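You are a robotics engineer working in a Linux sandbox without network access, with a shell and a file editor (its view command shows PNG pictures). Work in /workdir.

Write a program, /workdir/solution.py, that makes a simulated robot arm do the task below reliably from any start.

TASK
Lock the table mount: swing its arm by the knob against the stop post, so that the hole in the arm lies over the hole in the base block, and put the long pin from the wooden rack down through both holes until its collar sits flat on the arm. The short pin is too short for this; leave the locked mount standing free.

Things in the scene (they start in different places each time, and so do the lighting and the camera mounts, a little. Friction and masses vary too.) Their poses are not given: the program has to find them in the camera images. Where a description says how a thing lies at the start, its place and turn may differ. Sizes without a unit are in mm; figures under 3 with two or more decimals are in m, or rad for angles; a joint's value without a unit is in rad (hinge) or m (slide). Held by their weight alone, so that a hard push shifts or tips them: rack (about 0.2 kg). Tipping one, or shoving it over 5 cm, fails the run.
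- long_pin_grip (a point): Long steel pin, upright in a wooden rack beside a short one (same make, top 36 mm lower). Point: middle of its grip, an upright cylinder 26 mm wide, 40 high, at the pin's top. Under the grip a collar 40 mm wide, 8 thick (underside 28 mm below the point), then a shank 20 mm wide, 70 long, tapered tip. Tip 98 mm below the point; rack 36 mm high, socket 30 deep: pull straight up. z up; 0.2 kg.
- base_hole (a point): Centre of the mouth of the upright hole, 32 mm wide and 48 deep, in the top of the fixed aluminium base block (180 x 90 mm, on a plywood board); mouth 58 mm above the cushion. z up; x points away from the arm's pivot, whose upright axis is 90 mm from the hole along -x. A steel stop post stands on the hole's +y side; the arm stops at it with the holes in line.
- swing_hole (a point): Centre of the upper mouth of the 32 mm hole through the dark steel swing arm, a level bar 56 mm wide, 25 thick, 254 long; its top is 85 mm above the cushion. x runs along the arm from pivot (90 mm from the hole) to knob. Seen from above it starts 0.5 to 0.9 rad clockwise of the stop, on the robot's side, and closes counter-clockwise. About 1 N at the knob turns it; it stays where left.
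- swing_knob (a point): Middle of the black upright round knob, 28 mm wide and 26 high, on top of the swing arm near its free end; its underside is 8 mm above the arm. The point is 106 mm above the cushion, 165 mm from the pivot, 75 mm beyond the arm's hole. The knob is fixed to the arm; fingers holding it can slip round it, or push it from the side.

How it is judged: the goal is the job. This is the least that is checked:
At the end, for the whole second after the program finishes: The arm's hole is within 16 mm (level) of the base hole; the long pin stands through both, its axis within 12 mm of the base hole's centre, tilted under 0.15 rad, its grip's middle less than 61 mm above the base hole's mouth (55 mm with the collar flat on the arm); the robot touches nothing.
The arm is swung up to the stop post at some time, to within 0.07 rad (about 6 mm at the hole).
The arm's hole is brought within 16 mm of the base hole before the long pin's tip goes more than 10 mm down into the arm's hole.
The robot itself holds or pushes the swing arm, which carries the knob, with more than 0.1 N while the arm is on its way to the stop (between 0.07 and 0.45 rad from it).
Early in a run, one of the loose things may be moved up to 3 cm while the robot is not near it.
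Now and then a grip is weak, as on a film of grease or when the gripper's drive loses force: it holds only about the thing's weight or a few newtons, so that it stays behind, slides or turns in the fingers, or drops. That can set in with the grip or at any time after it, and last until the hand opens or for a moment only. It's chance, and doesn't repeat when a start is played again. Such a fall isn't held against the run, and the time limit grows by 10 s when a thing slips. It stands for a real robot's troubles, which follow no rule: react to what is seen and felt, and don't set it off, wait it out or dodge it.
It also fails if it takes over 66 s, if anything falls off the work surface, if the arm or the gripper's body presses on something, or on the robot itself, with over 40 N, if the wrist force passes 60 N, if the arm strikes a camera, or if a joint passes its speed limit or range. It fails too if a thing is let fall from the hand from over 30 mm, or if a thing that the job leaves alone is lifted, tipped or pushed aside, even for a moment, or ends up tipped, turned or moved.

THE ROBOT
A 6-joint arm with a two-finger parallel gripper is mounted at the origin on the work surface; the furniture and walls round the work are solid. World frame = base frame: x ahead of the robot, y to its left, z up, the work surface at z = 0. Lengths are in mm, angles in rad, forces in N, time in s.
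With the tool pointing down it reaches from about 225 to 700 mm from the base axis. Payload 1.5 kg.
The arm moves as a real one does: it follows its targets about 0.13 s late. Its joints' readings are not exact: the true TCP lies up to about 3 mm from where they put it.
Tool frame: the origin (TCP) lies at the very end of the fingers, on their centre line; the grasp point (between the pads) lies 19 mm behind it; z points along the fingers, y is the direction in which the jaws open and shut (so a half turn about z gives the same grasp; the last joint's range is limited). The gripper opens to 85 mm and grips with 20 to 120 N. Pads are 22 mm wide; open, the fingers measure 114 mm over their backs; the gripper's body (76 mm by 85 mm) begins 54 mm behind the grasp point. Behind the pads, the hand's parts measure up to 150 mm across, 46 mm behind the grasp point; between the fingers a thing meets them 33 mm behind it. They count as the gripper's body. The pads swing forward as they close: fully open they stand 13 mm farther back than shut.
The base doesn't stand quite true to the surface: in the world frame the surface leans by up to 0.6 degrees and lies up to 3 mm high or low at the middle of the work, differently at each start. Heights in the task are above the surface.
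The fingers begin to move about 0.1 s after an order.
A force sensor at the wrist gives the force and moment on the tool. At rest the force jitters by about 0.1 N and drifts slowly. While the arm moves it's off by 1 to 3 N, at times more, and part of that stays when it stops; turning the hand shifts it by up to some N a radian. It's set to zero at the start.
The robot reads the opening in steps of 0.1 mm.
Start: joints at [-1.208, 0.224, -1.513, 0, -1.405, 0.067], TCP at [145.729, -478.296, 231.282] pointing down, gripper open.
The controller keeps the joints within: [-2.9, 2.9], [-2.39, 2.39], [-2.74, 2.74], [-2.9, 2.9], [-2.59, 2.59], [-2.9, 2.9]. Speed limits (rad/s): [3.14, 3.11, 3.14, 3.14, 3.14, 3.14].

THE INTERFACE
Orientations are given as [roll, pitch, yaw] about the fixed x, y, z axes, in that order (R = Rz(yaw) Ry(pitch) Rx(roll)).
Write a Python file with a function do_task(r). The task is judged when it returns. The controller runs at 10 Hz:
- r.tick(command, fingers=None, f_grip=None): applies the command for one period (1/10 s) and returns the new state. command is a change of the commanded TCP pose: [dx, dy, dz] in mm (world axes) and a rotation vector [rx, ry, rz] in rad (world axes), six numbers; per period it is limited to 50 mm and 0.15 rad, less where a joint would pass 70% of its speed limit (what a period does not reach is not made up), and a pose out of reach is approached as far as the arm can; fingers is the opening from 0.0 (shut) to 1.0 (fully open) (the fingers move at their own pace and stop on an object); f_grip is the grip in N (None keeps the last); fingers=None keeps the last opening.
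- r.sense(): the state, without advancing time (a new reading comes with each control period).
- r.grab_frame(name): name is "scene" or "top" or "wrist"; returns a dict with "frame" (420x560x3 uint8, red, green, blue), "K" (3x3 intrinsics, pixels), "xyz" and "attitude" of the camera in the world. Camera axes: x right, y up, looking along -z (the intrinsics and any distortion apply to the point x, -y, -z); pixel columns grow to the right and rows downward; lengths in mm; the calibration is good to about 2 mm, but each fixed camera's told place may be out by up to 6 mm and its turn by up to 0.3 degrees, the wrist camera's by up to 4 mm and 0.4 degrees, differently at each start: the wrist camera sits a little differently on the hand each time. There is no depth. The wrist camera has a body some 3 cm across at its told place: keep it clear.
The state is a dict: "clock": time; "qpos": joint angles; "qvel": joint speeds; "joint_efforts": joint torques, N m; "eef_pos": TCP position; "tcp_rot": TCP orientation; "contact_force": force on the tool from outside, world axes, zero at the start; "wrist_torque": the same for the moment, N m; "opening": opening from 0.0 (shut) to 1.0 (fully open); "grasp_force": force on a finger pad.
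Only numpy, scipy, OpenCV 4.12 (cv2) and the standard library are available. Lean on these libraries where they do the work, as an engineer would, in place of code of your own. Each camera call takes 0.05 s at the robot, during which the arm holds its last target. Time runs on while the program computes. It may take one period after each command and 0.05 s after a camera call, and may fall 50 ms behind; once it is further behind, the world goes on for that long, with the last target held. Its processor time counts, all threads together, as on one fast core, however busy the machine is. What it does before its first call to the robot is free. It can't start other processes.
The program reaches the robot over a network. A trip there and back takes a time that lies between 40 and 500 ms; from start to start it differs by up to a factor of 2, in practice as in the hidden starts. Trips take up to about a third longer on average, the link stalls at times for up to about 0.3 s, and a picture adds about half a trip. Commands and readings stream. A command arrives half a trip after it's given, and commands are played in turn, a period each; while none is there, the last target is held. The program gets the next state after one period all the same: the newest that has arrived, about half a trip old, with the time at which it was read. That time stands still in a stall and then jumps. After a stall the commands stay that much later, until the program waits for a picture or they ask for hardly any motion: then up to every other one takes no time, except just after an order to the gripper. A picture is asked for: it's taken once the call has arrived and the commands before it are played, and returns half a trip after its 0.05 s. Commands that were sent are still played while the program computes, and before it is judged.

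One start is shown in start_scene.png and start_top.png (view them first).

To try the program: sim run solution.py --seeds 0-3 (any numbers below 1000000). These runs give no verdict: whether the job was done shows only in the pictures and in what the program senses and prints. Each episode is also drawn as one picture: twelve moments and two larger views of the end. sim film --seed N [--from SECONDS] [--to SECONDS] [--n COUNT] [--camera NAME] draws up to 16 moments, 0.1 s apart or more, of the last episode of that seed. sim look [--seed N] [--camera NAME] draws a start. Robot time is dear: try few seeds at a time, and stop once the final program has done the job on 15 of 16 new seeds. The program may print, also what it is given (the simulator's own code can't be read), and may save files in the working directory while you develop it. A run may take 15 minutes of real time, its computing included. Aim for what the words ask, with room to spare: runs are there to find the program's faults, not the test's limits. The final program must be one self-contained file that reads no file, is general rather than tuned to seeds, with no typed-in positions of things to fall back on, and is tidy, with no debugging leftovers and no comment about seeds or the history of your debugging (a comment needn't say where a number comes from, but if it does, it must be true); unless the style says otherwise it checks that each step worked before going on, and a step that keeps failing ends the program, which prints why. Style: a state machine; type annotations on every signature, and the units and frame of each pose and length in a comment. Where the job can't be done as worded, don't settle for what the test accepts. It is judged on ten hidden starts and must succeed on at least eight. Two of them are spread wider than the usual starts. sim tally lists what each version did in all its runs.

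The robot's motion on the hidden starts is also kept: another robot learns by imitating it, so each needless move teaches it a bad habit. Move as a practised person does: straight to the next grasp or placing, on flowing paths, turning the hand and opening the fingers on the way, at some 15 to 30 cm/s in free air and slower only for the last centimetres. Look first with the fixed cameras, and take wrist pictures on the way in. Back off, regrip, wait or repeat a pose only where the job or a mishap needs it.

View /workdir/start_scene.png

View /workdir/start_top.png

```bash
cd /workdir; ls -la; sim --help; sim run --help; sim look --help; sim film --help; python3 --version; nproc
```

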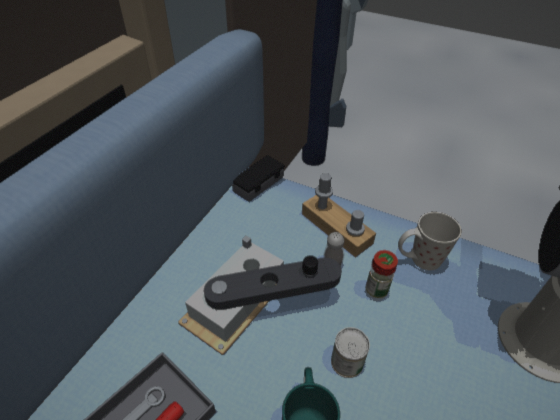

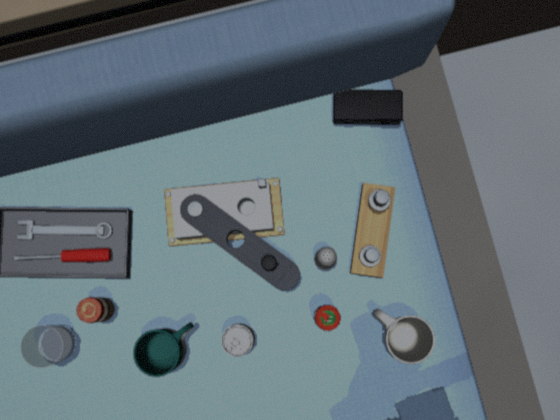

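```text
total 644
drwxr-xr-x  3 agent agent   4096 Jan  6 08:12 .
drwxr-xr-x 23 root  root    4096 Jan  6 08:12 ..
drwxr-xr-x  2 agent agent   4096 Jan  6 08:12 pics
-rw-r--r--  1 agent agent 282381 Jan  1  1970 start_scene.png
-rw-r--r--  1 agent agent 362536 Jan  1  1970 start_top.png
usage: sim [-h] {run,look,film,tally} ...

positional arguments:
  {run,look,film,tally}

options:
  -h, --help            show this help message and exit
usage: sim run [-h] [--seeds SEEDS] [--film] program

positional arguments:
  program

options:
  -h, --help     show this help message and exit
  --seeds SEEDS
  --film
usage: sim look [-h] [--seed SEED] [--camera CAMERA]

options:
  -h, --help       show this help message and exit
  --seed SEED
  --camera CAMERA
usage: sim film [-h] [--seed SEED] [--from START] [--to STOP] [--n N]
                [--camera CAMERA]

options:
  -h, --help       show this help message and exit
  --seed SEED
  --from START
  --to STOP
  --n N
  --camera CAMERA
Python 3.13.15
4
```

```bash
cd /workdir; for s in 0 1 2 3 4 5; do for c in top scene wrist; do sim look --seed $s --camera $c; done; done; ls pics
```

```text
picture: /workdir/pics/look_1.png
picture: /workdir/pics/look_2.png
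picture: /workdir/pics/look_3.png
picture: /workdir/pics/look_4.png
picture: /workdir/pics/look_5.png
picture: /workdir/pics/look_6.png
picture: /workdir/pics/look_7.png
picture: /workdir/pics/look_8.png
picture: /workdir/pics/look_9.png
picture: /workdir/pics/look_10.png
picture: /workdir/pics/look_11.png
picture: /workdir/pics/look_12.png
picture: /workdir/pics/look_13.png
picture: /workdir/pics/look_14.png
picture: /workdir/pics/look_15.png
picture: /workdir/pics/look_16.png
picture: /workdir/pics/look_17.png
picture: /workdir/pics/look_18.png
look_1.png
look_10.png
look_11.png
look_12.png
look_13.png
look_14.png
look_15.png
look_16.png
look_17.png
look_18.png
look_2.png
look_3.png
look_4.png
look_5.png
look_6.png
look_7.png
look_8.png
look_9.png
```

```bash
cd /workdir; python3 -c "
import cv2,numpy as np
I=[cv2.imread(f'pics/look_{i}.png') for i in range(1,19)]
print(I[0].shape)
for k in range(2):
  cv2.imwrite(f'm{k}.png',np.vstack([np.hstack(I[3*s:3*s+3]) for s in range(3*k,3*k+3)]))
"
```

View /workdir/m0.png

View /workdir/m1.png

```text
(420, 560, 3)
```

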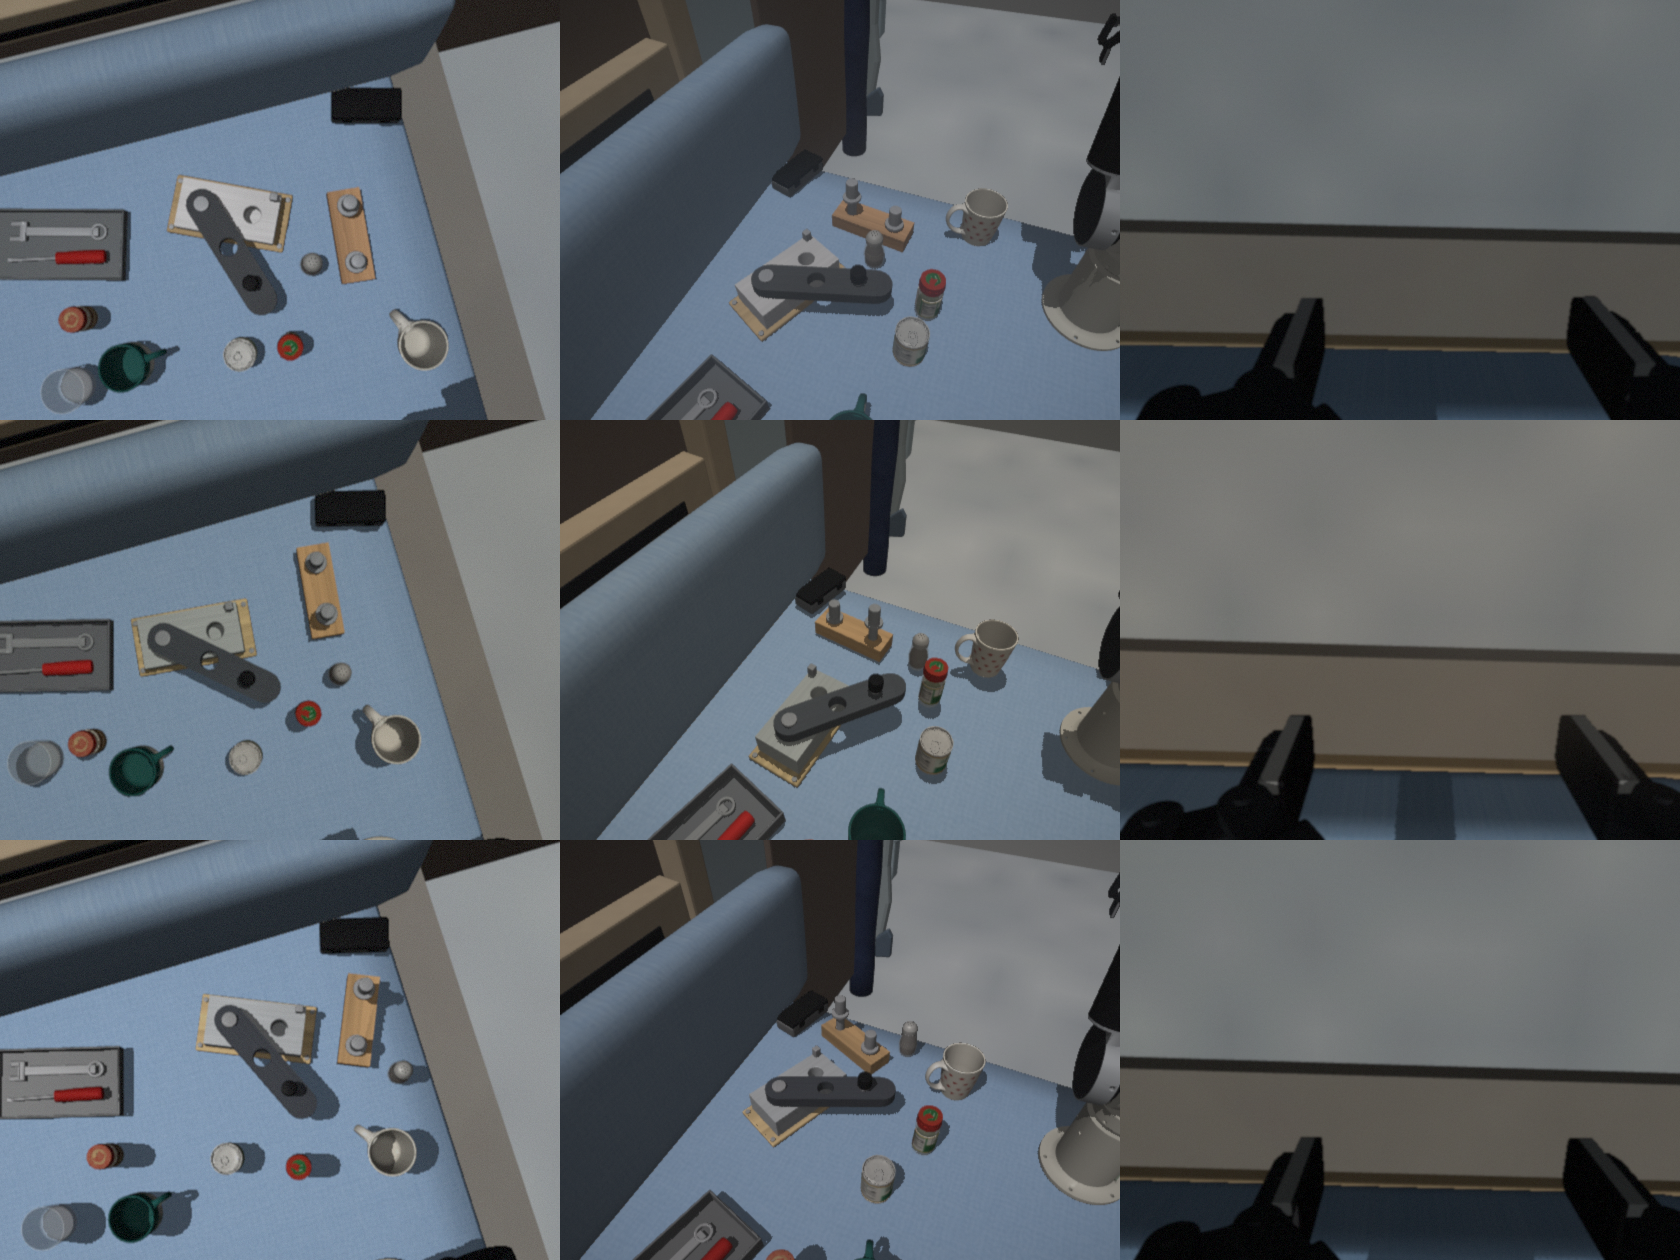

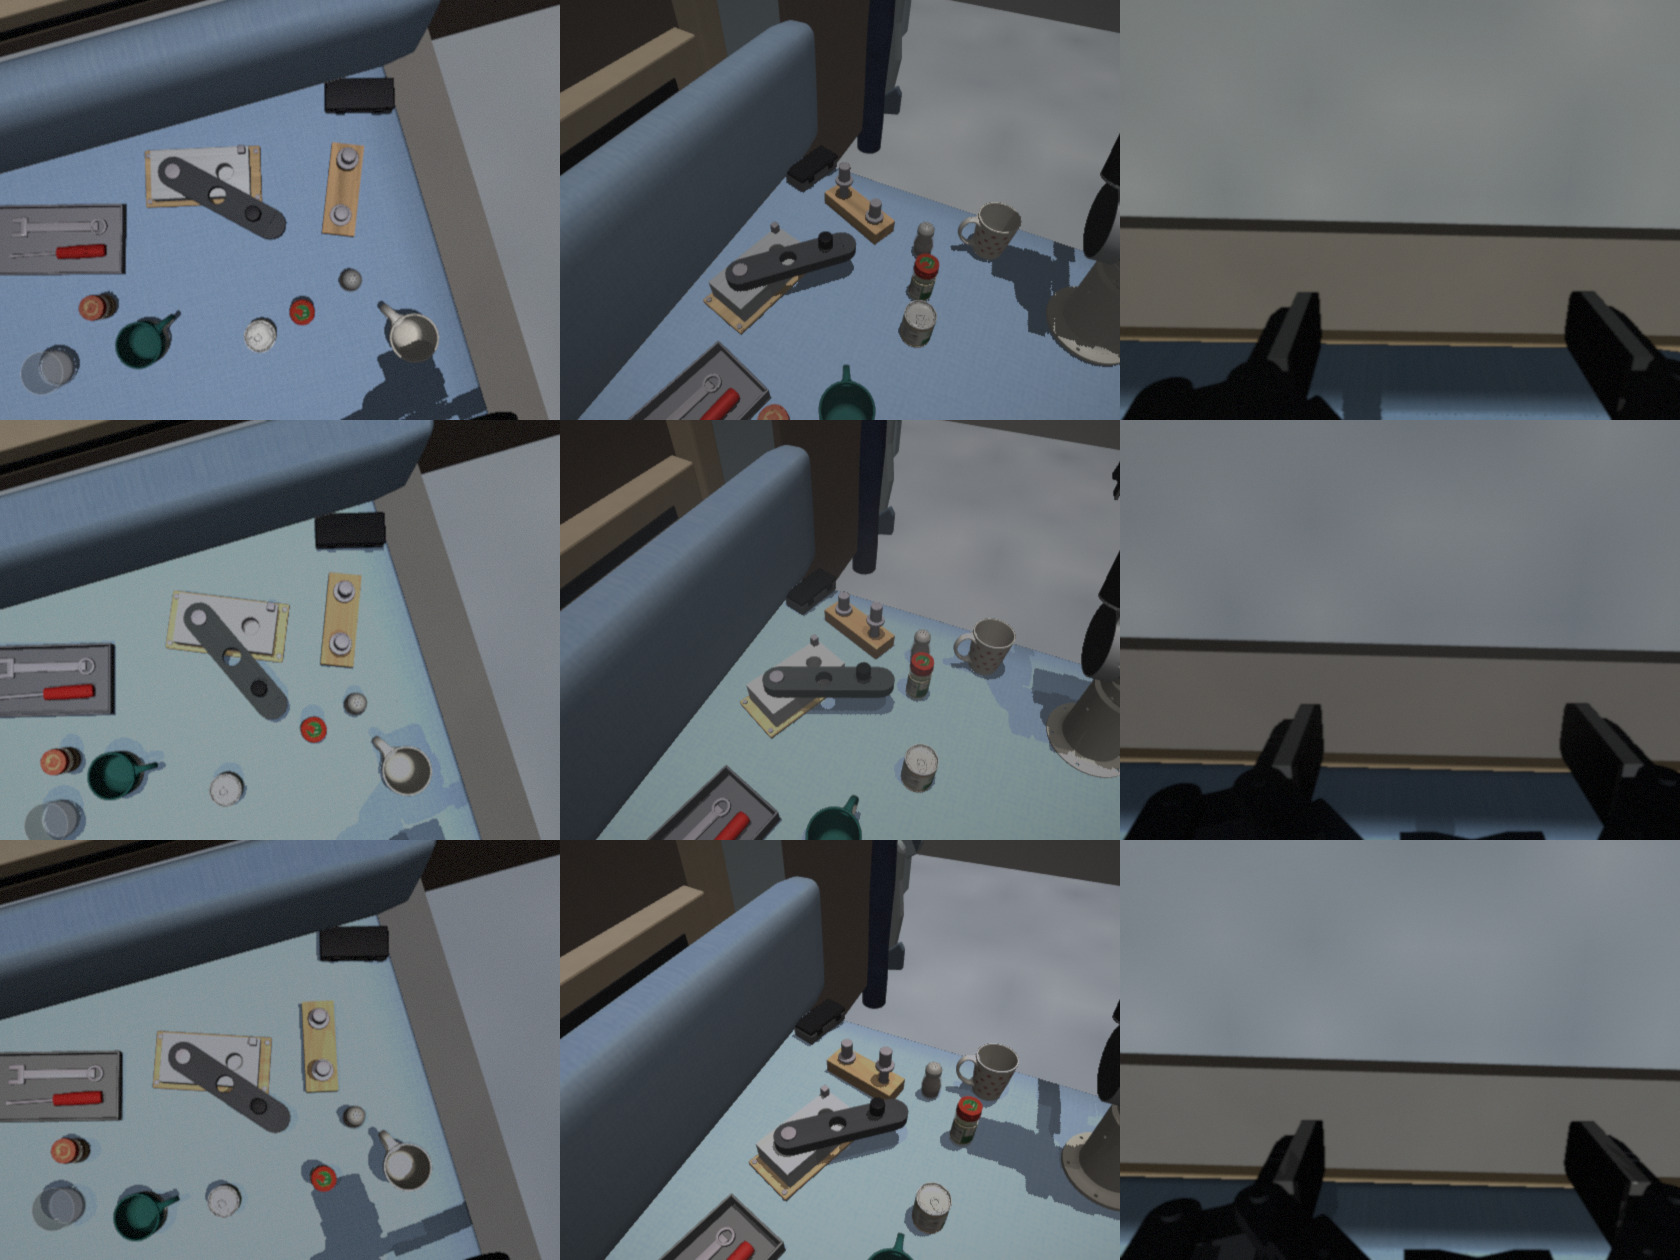

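```bash
cd /workdir; mkdir -p data; cat > probe.py <<'E'
import pickle,time,numpy as np,os
def do_task(r):
    s=r.sense(); d={'s':s}
    for n in('top','scene','wrist'):
        d[n]=r.grab_frame(n); print(n,r.sense()['clock'],{k:(np.round(v,3).tolist()) for k,v in d[n].items() if k!='frame'})
    print(s)
    pickle.dump(d,open(f'/workdir/data/p{len(os.listdir("/workdir/data"))}.pkl','wb'))
E
sim run probe.py --seeds 0-1; ls data
```

```text
seed 0: ran (1.67 s)
  peaks (forces smoothed over 0.04 s; joint_speed as a share of its limit): {'wrist_N': 0.02, 'joint_speed': 0.0}
  printed:
    top 0.1 {'K': [[762.918, 0.0, 290.579], [0.0, 762.918, 208.054], [0.0, 0.0, 1.0]], 'xyz': [333.113, 173.725, 1427.462], 'attitude': [0.114, 0.004, -1.568]}
    scene 0.225 {'K': [[427.813, 0.0, 283.542], [0.0, 427.813, 211.756], [0.0, 0.0, 1.0]], 'xyz': [98.72, 594.624, 728.574], 'attitude': [0.75, 0.021, -2.498]}
    wrist 0.3583 {'K': [[422.616, 0.0, 277.879], [0.0, 422.616, 208.262], [0.0, 0.0, 1.0]], 'xyz': [183.599, -551.75, 373.112], 'attitude': [-0.326, 0.0, -2.846]}
    {'clock': 0.0, 'qpos': array([-1.20840156e+00,  2.24357124e-01, -1.51386705e+00,  1.16491762e-04,
           -1.40460068e+00,  6.65896693e-02]), 'qvel': array([ 3.83929992e-04, -2.20976256e-04, -6.03319799e-04, -1.30518808e-04,
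           -1.98080554e-04,  6.52481821e-05]), 'joint_efforts': array([-4.23606532e-02, -1.81907646e+01,  1.69980201e+01, -5.97101132e-01,
            8.69484259e-04,  3.62160621e-03]), 'eef_pos': array([ 145.66503315, -478.03052089,  230.71897291]), 'tcp_rot': array([-3.14156004e+00,  1.23711381e-03, -1.27501055e+00]), 'contact_force': array([0., 0., 0.]), 'wrist_torque': array([-8.49357425e-05, -1.19507303e-03,  7.22912106e-04]), 'grasp_force': 0.0, 'opening': 1.0005386416861828}
seed 1: ran (1.66 s)
  peaks (forces smoothed over 0.04 s; joint_speed as a share of its limit): {'wrist_N': 0.02, 'joint_speed': 0.0}
  printed:
    top 0.0917 {'K': [[762.918, 0.0, 290.579], [0.0, 762.918, 208.054], [0.0, 0.0, 1.0]], 'xyz': [344.405, 171.757, 1421.17], 'attitude': [0.081, -0.006, -1.59]}
    scene 0.2083 {'K': [[427.813, 0.0, 283.542], [0.0, 427.813, 211.756], [0.0, 0.0, 1.0]], 'xyz': [120.788, 617.455, 728.643], 'attitude': [0.75, -0.002, -2.433]}
    wrist 0.3333 {'K': [[422.616, 0.0, 277.879], [0.0, 422.616, 208.262], [0.0, 0.0, 1.0]], 'xyz': [183.593, -551.752, 373.109], 'attitude': [-0.326, 0.0, -2.846]}
    {'clock': 0.0, 'qpos': array([-1.20840706e+00,  2.24362976e-01, -1.51387282e+00,  1.07982907e-04,
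           -1.40459823e+00,  6.66025040e-02]), 'qvel': array([-0.00020029,  0.00015025, -0.00066399,  0.00031749,  0.00106463,
            0.00047734]), 'joint_efforts': array([ 1.51481128e-01, -1.82584348e+01,  1.69857075e+01, -5.76288525e-01,
            5.09389055e-03,  8.36112299e-03]), 'eef_pos': array([ 145.65943375, -478.03079219,  230.71402194]), 'tcp_rot': array([-3.14156903e+00,  1.24570755e-03, -1.27502748e+00]), 'contact_force': array([0., 0., 0.]), 'wrist_torque': array([0.01385158, 0.00923385, 0.00521943]), 'grasp_force': 0.0, 'opening': 1.0005386416861828}
2 run
p0.pkl
p1.pkl
```

```bash
cd /workdir; cat > u.py <<'E'
import pickle,numpy as np,cv2
from scipy.spatial.transform import Rotation as Ro
def proj(c,P):
    R=Ro.from_euler('xyz',c['attitude']).as_matrix(); q=(np.asarray(P,float)-c['xyz'])@R; K=np.array(c['K'])
    return np.stack([K[0,0]*q[...,0]/-q[...,2]+K[0,2],K[1,1]*q[...,1]/q[...,2]+K[1,2]],-1)
def ortho(c,z,x0,x1,y0,y1,s):
    X,Y=np.meshgrid(np.arange(x0,x1,1/s),np.arange(y1,y0,-1/s))
    uv=proj(c,np.stack([X,Y,0*X+z],-1)).astype(np.float32)
    return cv2.remap(c['frame'][...,::-1].copy(),uv[...,0],uv[...,1],cv2.INTER_CUBIC)
E
python3 -c "
from u import *
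o=[]
for i in(0,1):
  d=pickle.load(open(f'data/p{i}.pkl','rb'));print(d['top'].keys())
  a=ortho(d['top'],58,0,800,-350,550,1)
  for x in range(0,800,100): cv2.line(a,(x,0),(x,900),(0,255,255),1);cv2.putText(a,str(x),(x,890),0,.4,(0,255,255))
  for y in range(-300,550,100): cv2.line(a,(0,550-y),(800,550-y),(0,255,255),1);cv2.putText(a,str(y),(0,550-y),0,.4,(0,255,255))
  o.append(a)
cv2.imwrite('m0.png',np.hstack(o))
d=pickle.load(open(f'data/p0.pkl','rb'))
cv2.imwrite('m1.png',np.vstack([cv2.resize(d['top']['frame'][150:330,140:420,::-1],None,fx=5,fy=5,interpolation=cv2.INTER_CUBIC),cv2.resize(d['scene']['frame'][165:345,140:420,::-1],None,fx=5,fy=5,interpolation=cv2.INTER_CUBIC)]))
"
```

View /workdir/m0.png

View /workdir/m1.png

```text
dict_keys(['frame', 'K', 'xyz', 'attitude'])
dict_keys(['frame', 'K', 'xyz', 'attitude'])
```

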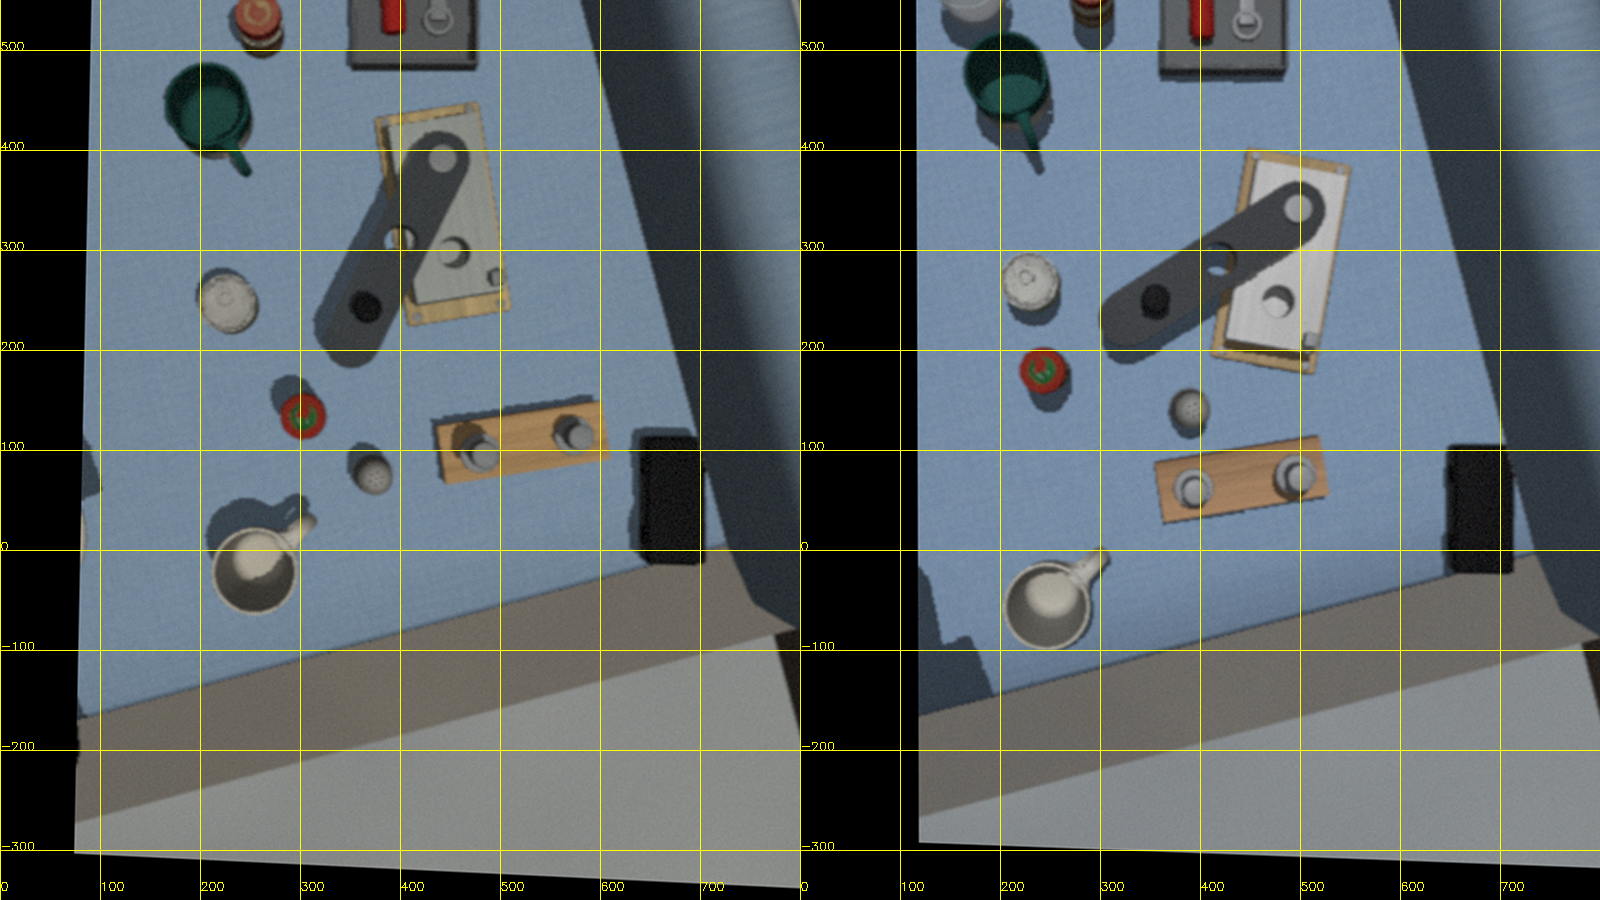

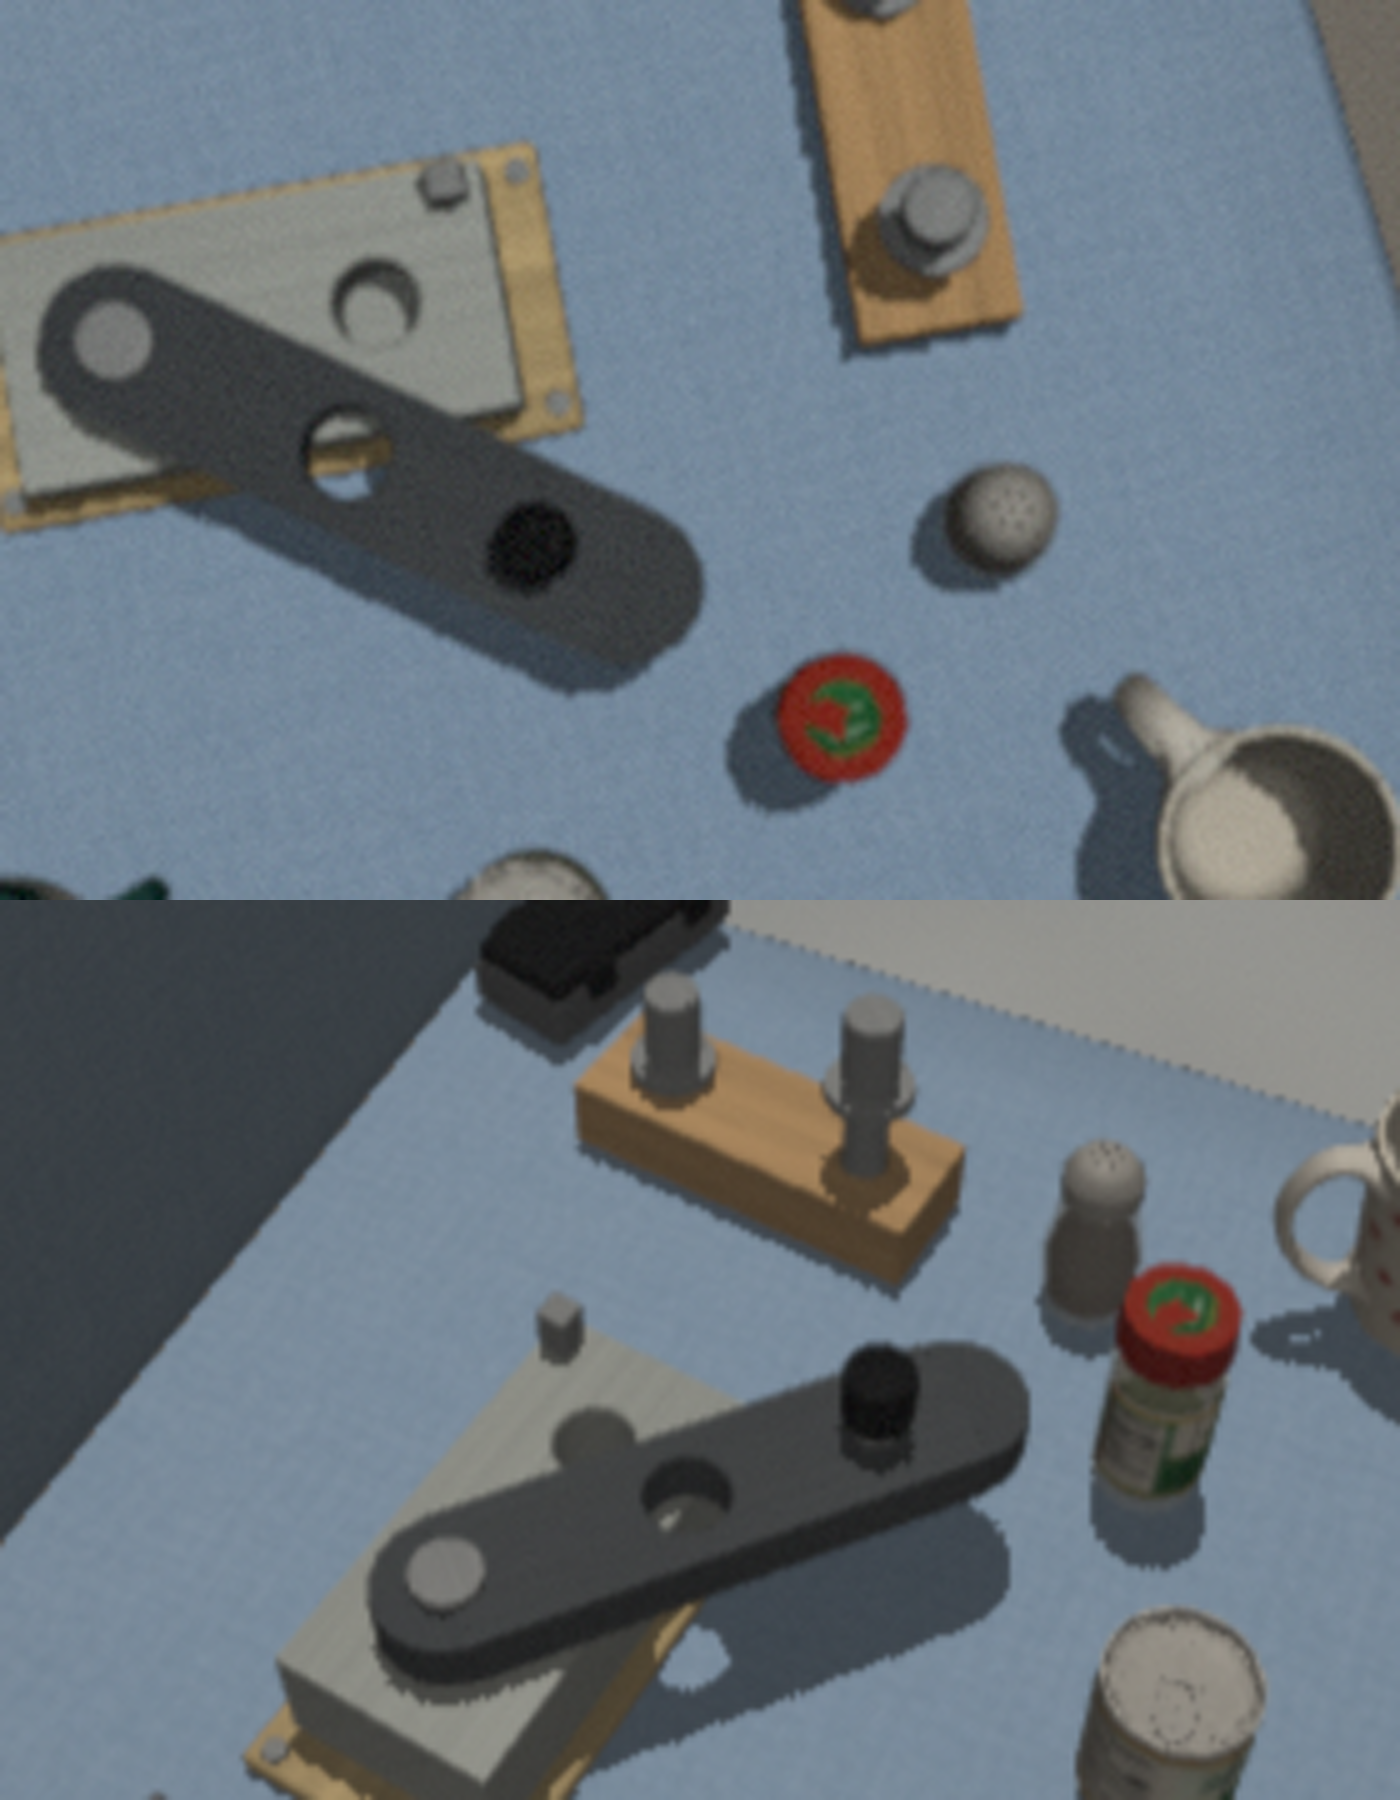

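```bash
cd /workdir; cat > t.py <<'E'
from u import *
o=[]
for i in(0,1):
  d=pickle.load(open(f'data/p{i}.pkl','rb'));c=d['wrist'];s=d['s']
  R=Ro.from_euler('xyz',s['tcp_rot']).as_matrix()
  print((c['xyz']-s['eef_pos'])@R, Ro.from_matrix(R.T@Ro.from_euler('xyz',c['attitude']).as_matrix()).as_euler('xyz'))
  im=(255*(c['frame'][260:,:,::-1]/255.)**.5).astype(np.uint8)
  im=cv2.resize(im,None,fx=3,fy=3,interpolation=cv2.INTER_CUBIC)
  for sg in(1,-1):
    P=np.array([[x,sg*y,z] for x in(-11,11) for y in(42.5,49) for z in(-13,-50)])
    for p in proj(c,P@R.T+s['eef_pos']): cv2.circle(im,(int((p[0]+.5)*3),int((p[1]-260+.5)*3)),2,(0,0,255),-1)
  o.append(im)
cv2.imwrite('m0.png',np.vstack(o))
d=pickle.load(open(f'data/p1.pkl','rb'))
def ray(c,uv):
  K=np.array(c['K']);return Ro.from_euler('xyz',c['attitude']).apply([(uv[0]-K[0,2])/K[0,0],-(uv[1]-K[1,2])/K[1,1],-1])
def tri(a,b):
  A=np.stack([ray(d['top'],a),-ray(d['scene'],b)],1);t=np.linalg.lstsq(A,np.array(d['scene']['xyz'])-d['top']['xyz'],rcond=None)[0]
  return (d['top']['xyz']+t[0]*A[:,0]).round(),(d['scene']['xyz']-t[1]*A[:,1]).round()
print('shaker',tri((311,263),(314,238)),'cap',tri((200,203),(205,275)),'pin',tri((349,204),(292,184)),'jar',tri((290,346),(372,280)),'post',tri((275,197),(246,233)))
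print('sofa top',tri((452,5),(222,32)))
for z in(10,36,58,88):
  cv2.imwrite(f'o{z}.png',ortho(d['top'],z,340,570,0,420,2))
cv2.imwrite('m1.png',np.hstack([cv2.imread(f'o{z}.png') for z in(10,36,58,88)]))
E
python3 t.py
```

View /workdir/m0.png

View /workdir/m1.png

```text
[  81.39950507  -14.80220844 -142.49579468] [ 2.81683283e+00 -1.71907697e-04  1.57139733e+00]
[  81.39905492  -14.80257471 -142.49325715] [ 2.81682360e+00 -1.66636841e-04  1.57140490e+00]
shaker (array([390., 143.,  77.]), array([383., 139.,  77.])) cap (array([494., 339.,  90.]), array([489., 334.,  89.])) pin (array([490.,  78., 118.]), array([484.,  74., 117.])) jar (array([247., 179., 102.]), array([238., 176., 102.])) post (array([508., 207.,  71.]), array([504., 204.,  71.]))
sofa top (array([771., -66., 311.]), array([773., -64., 312.]))
```

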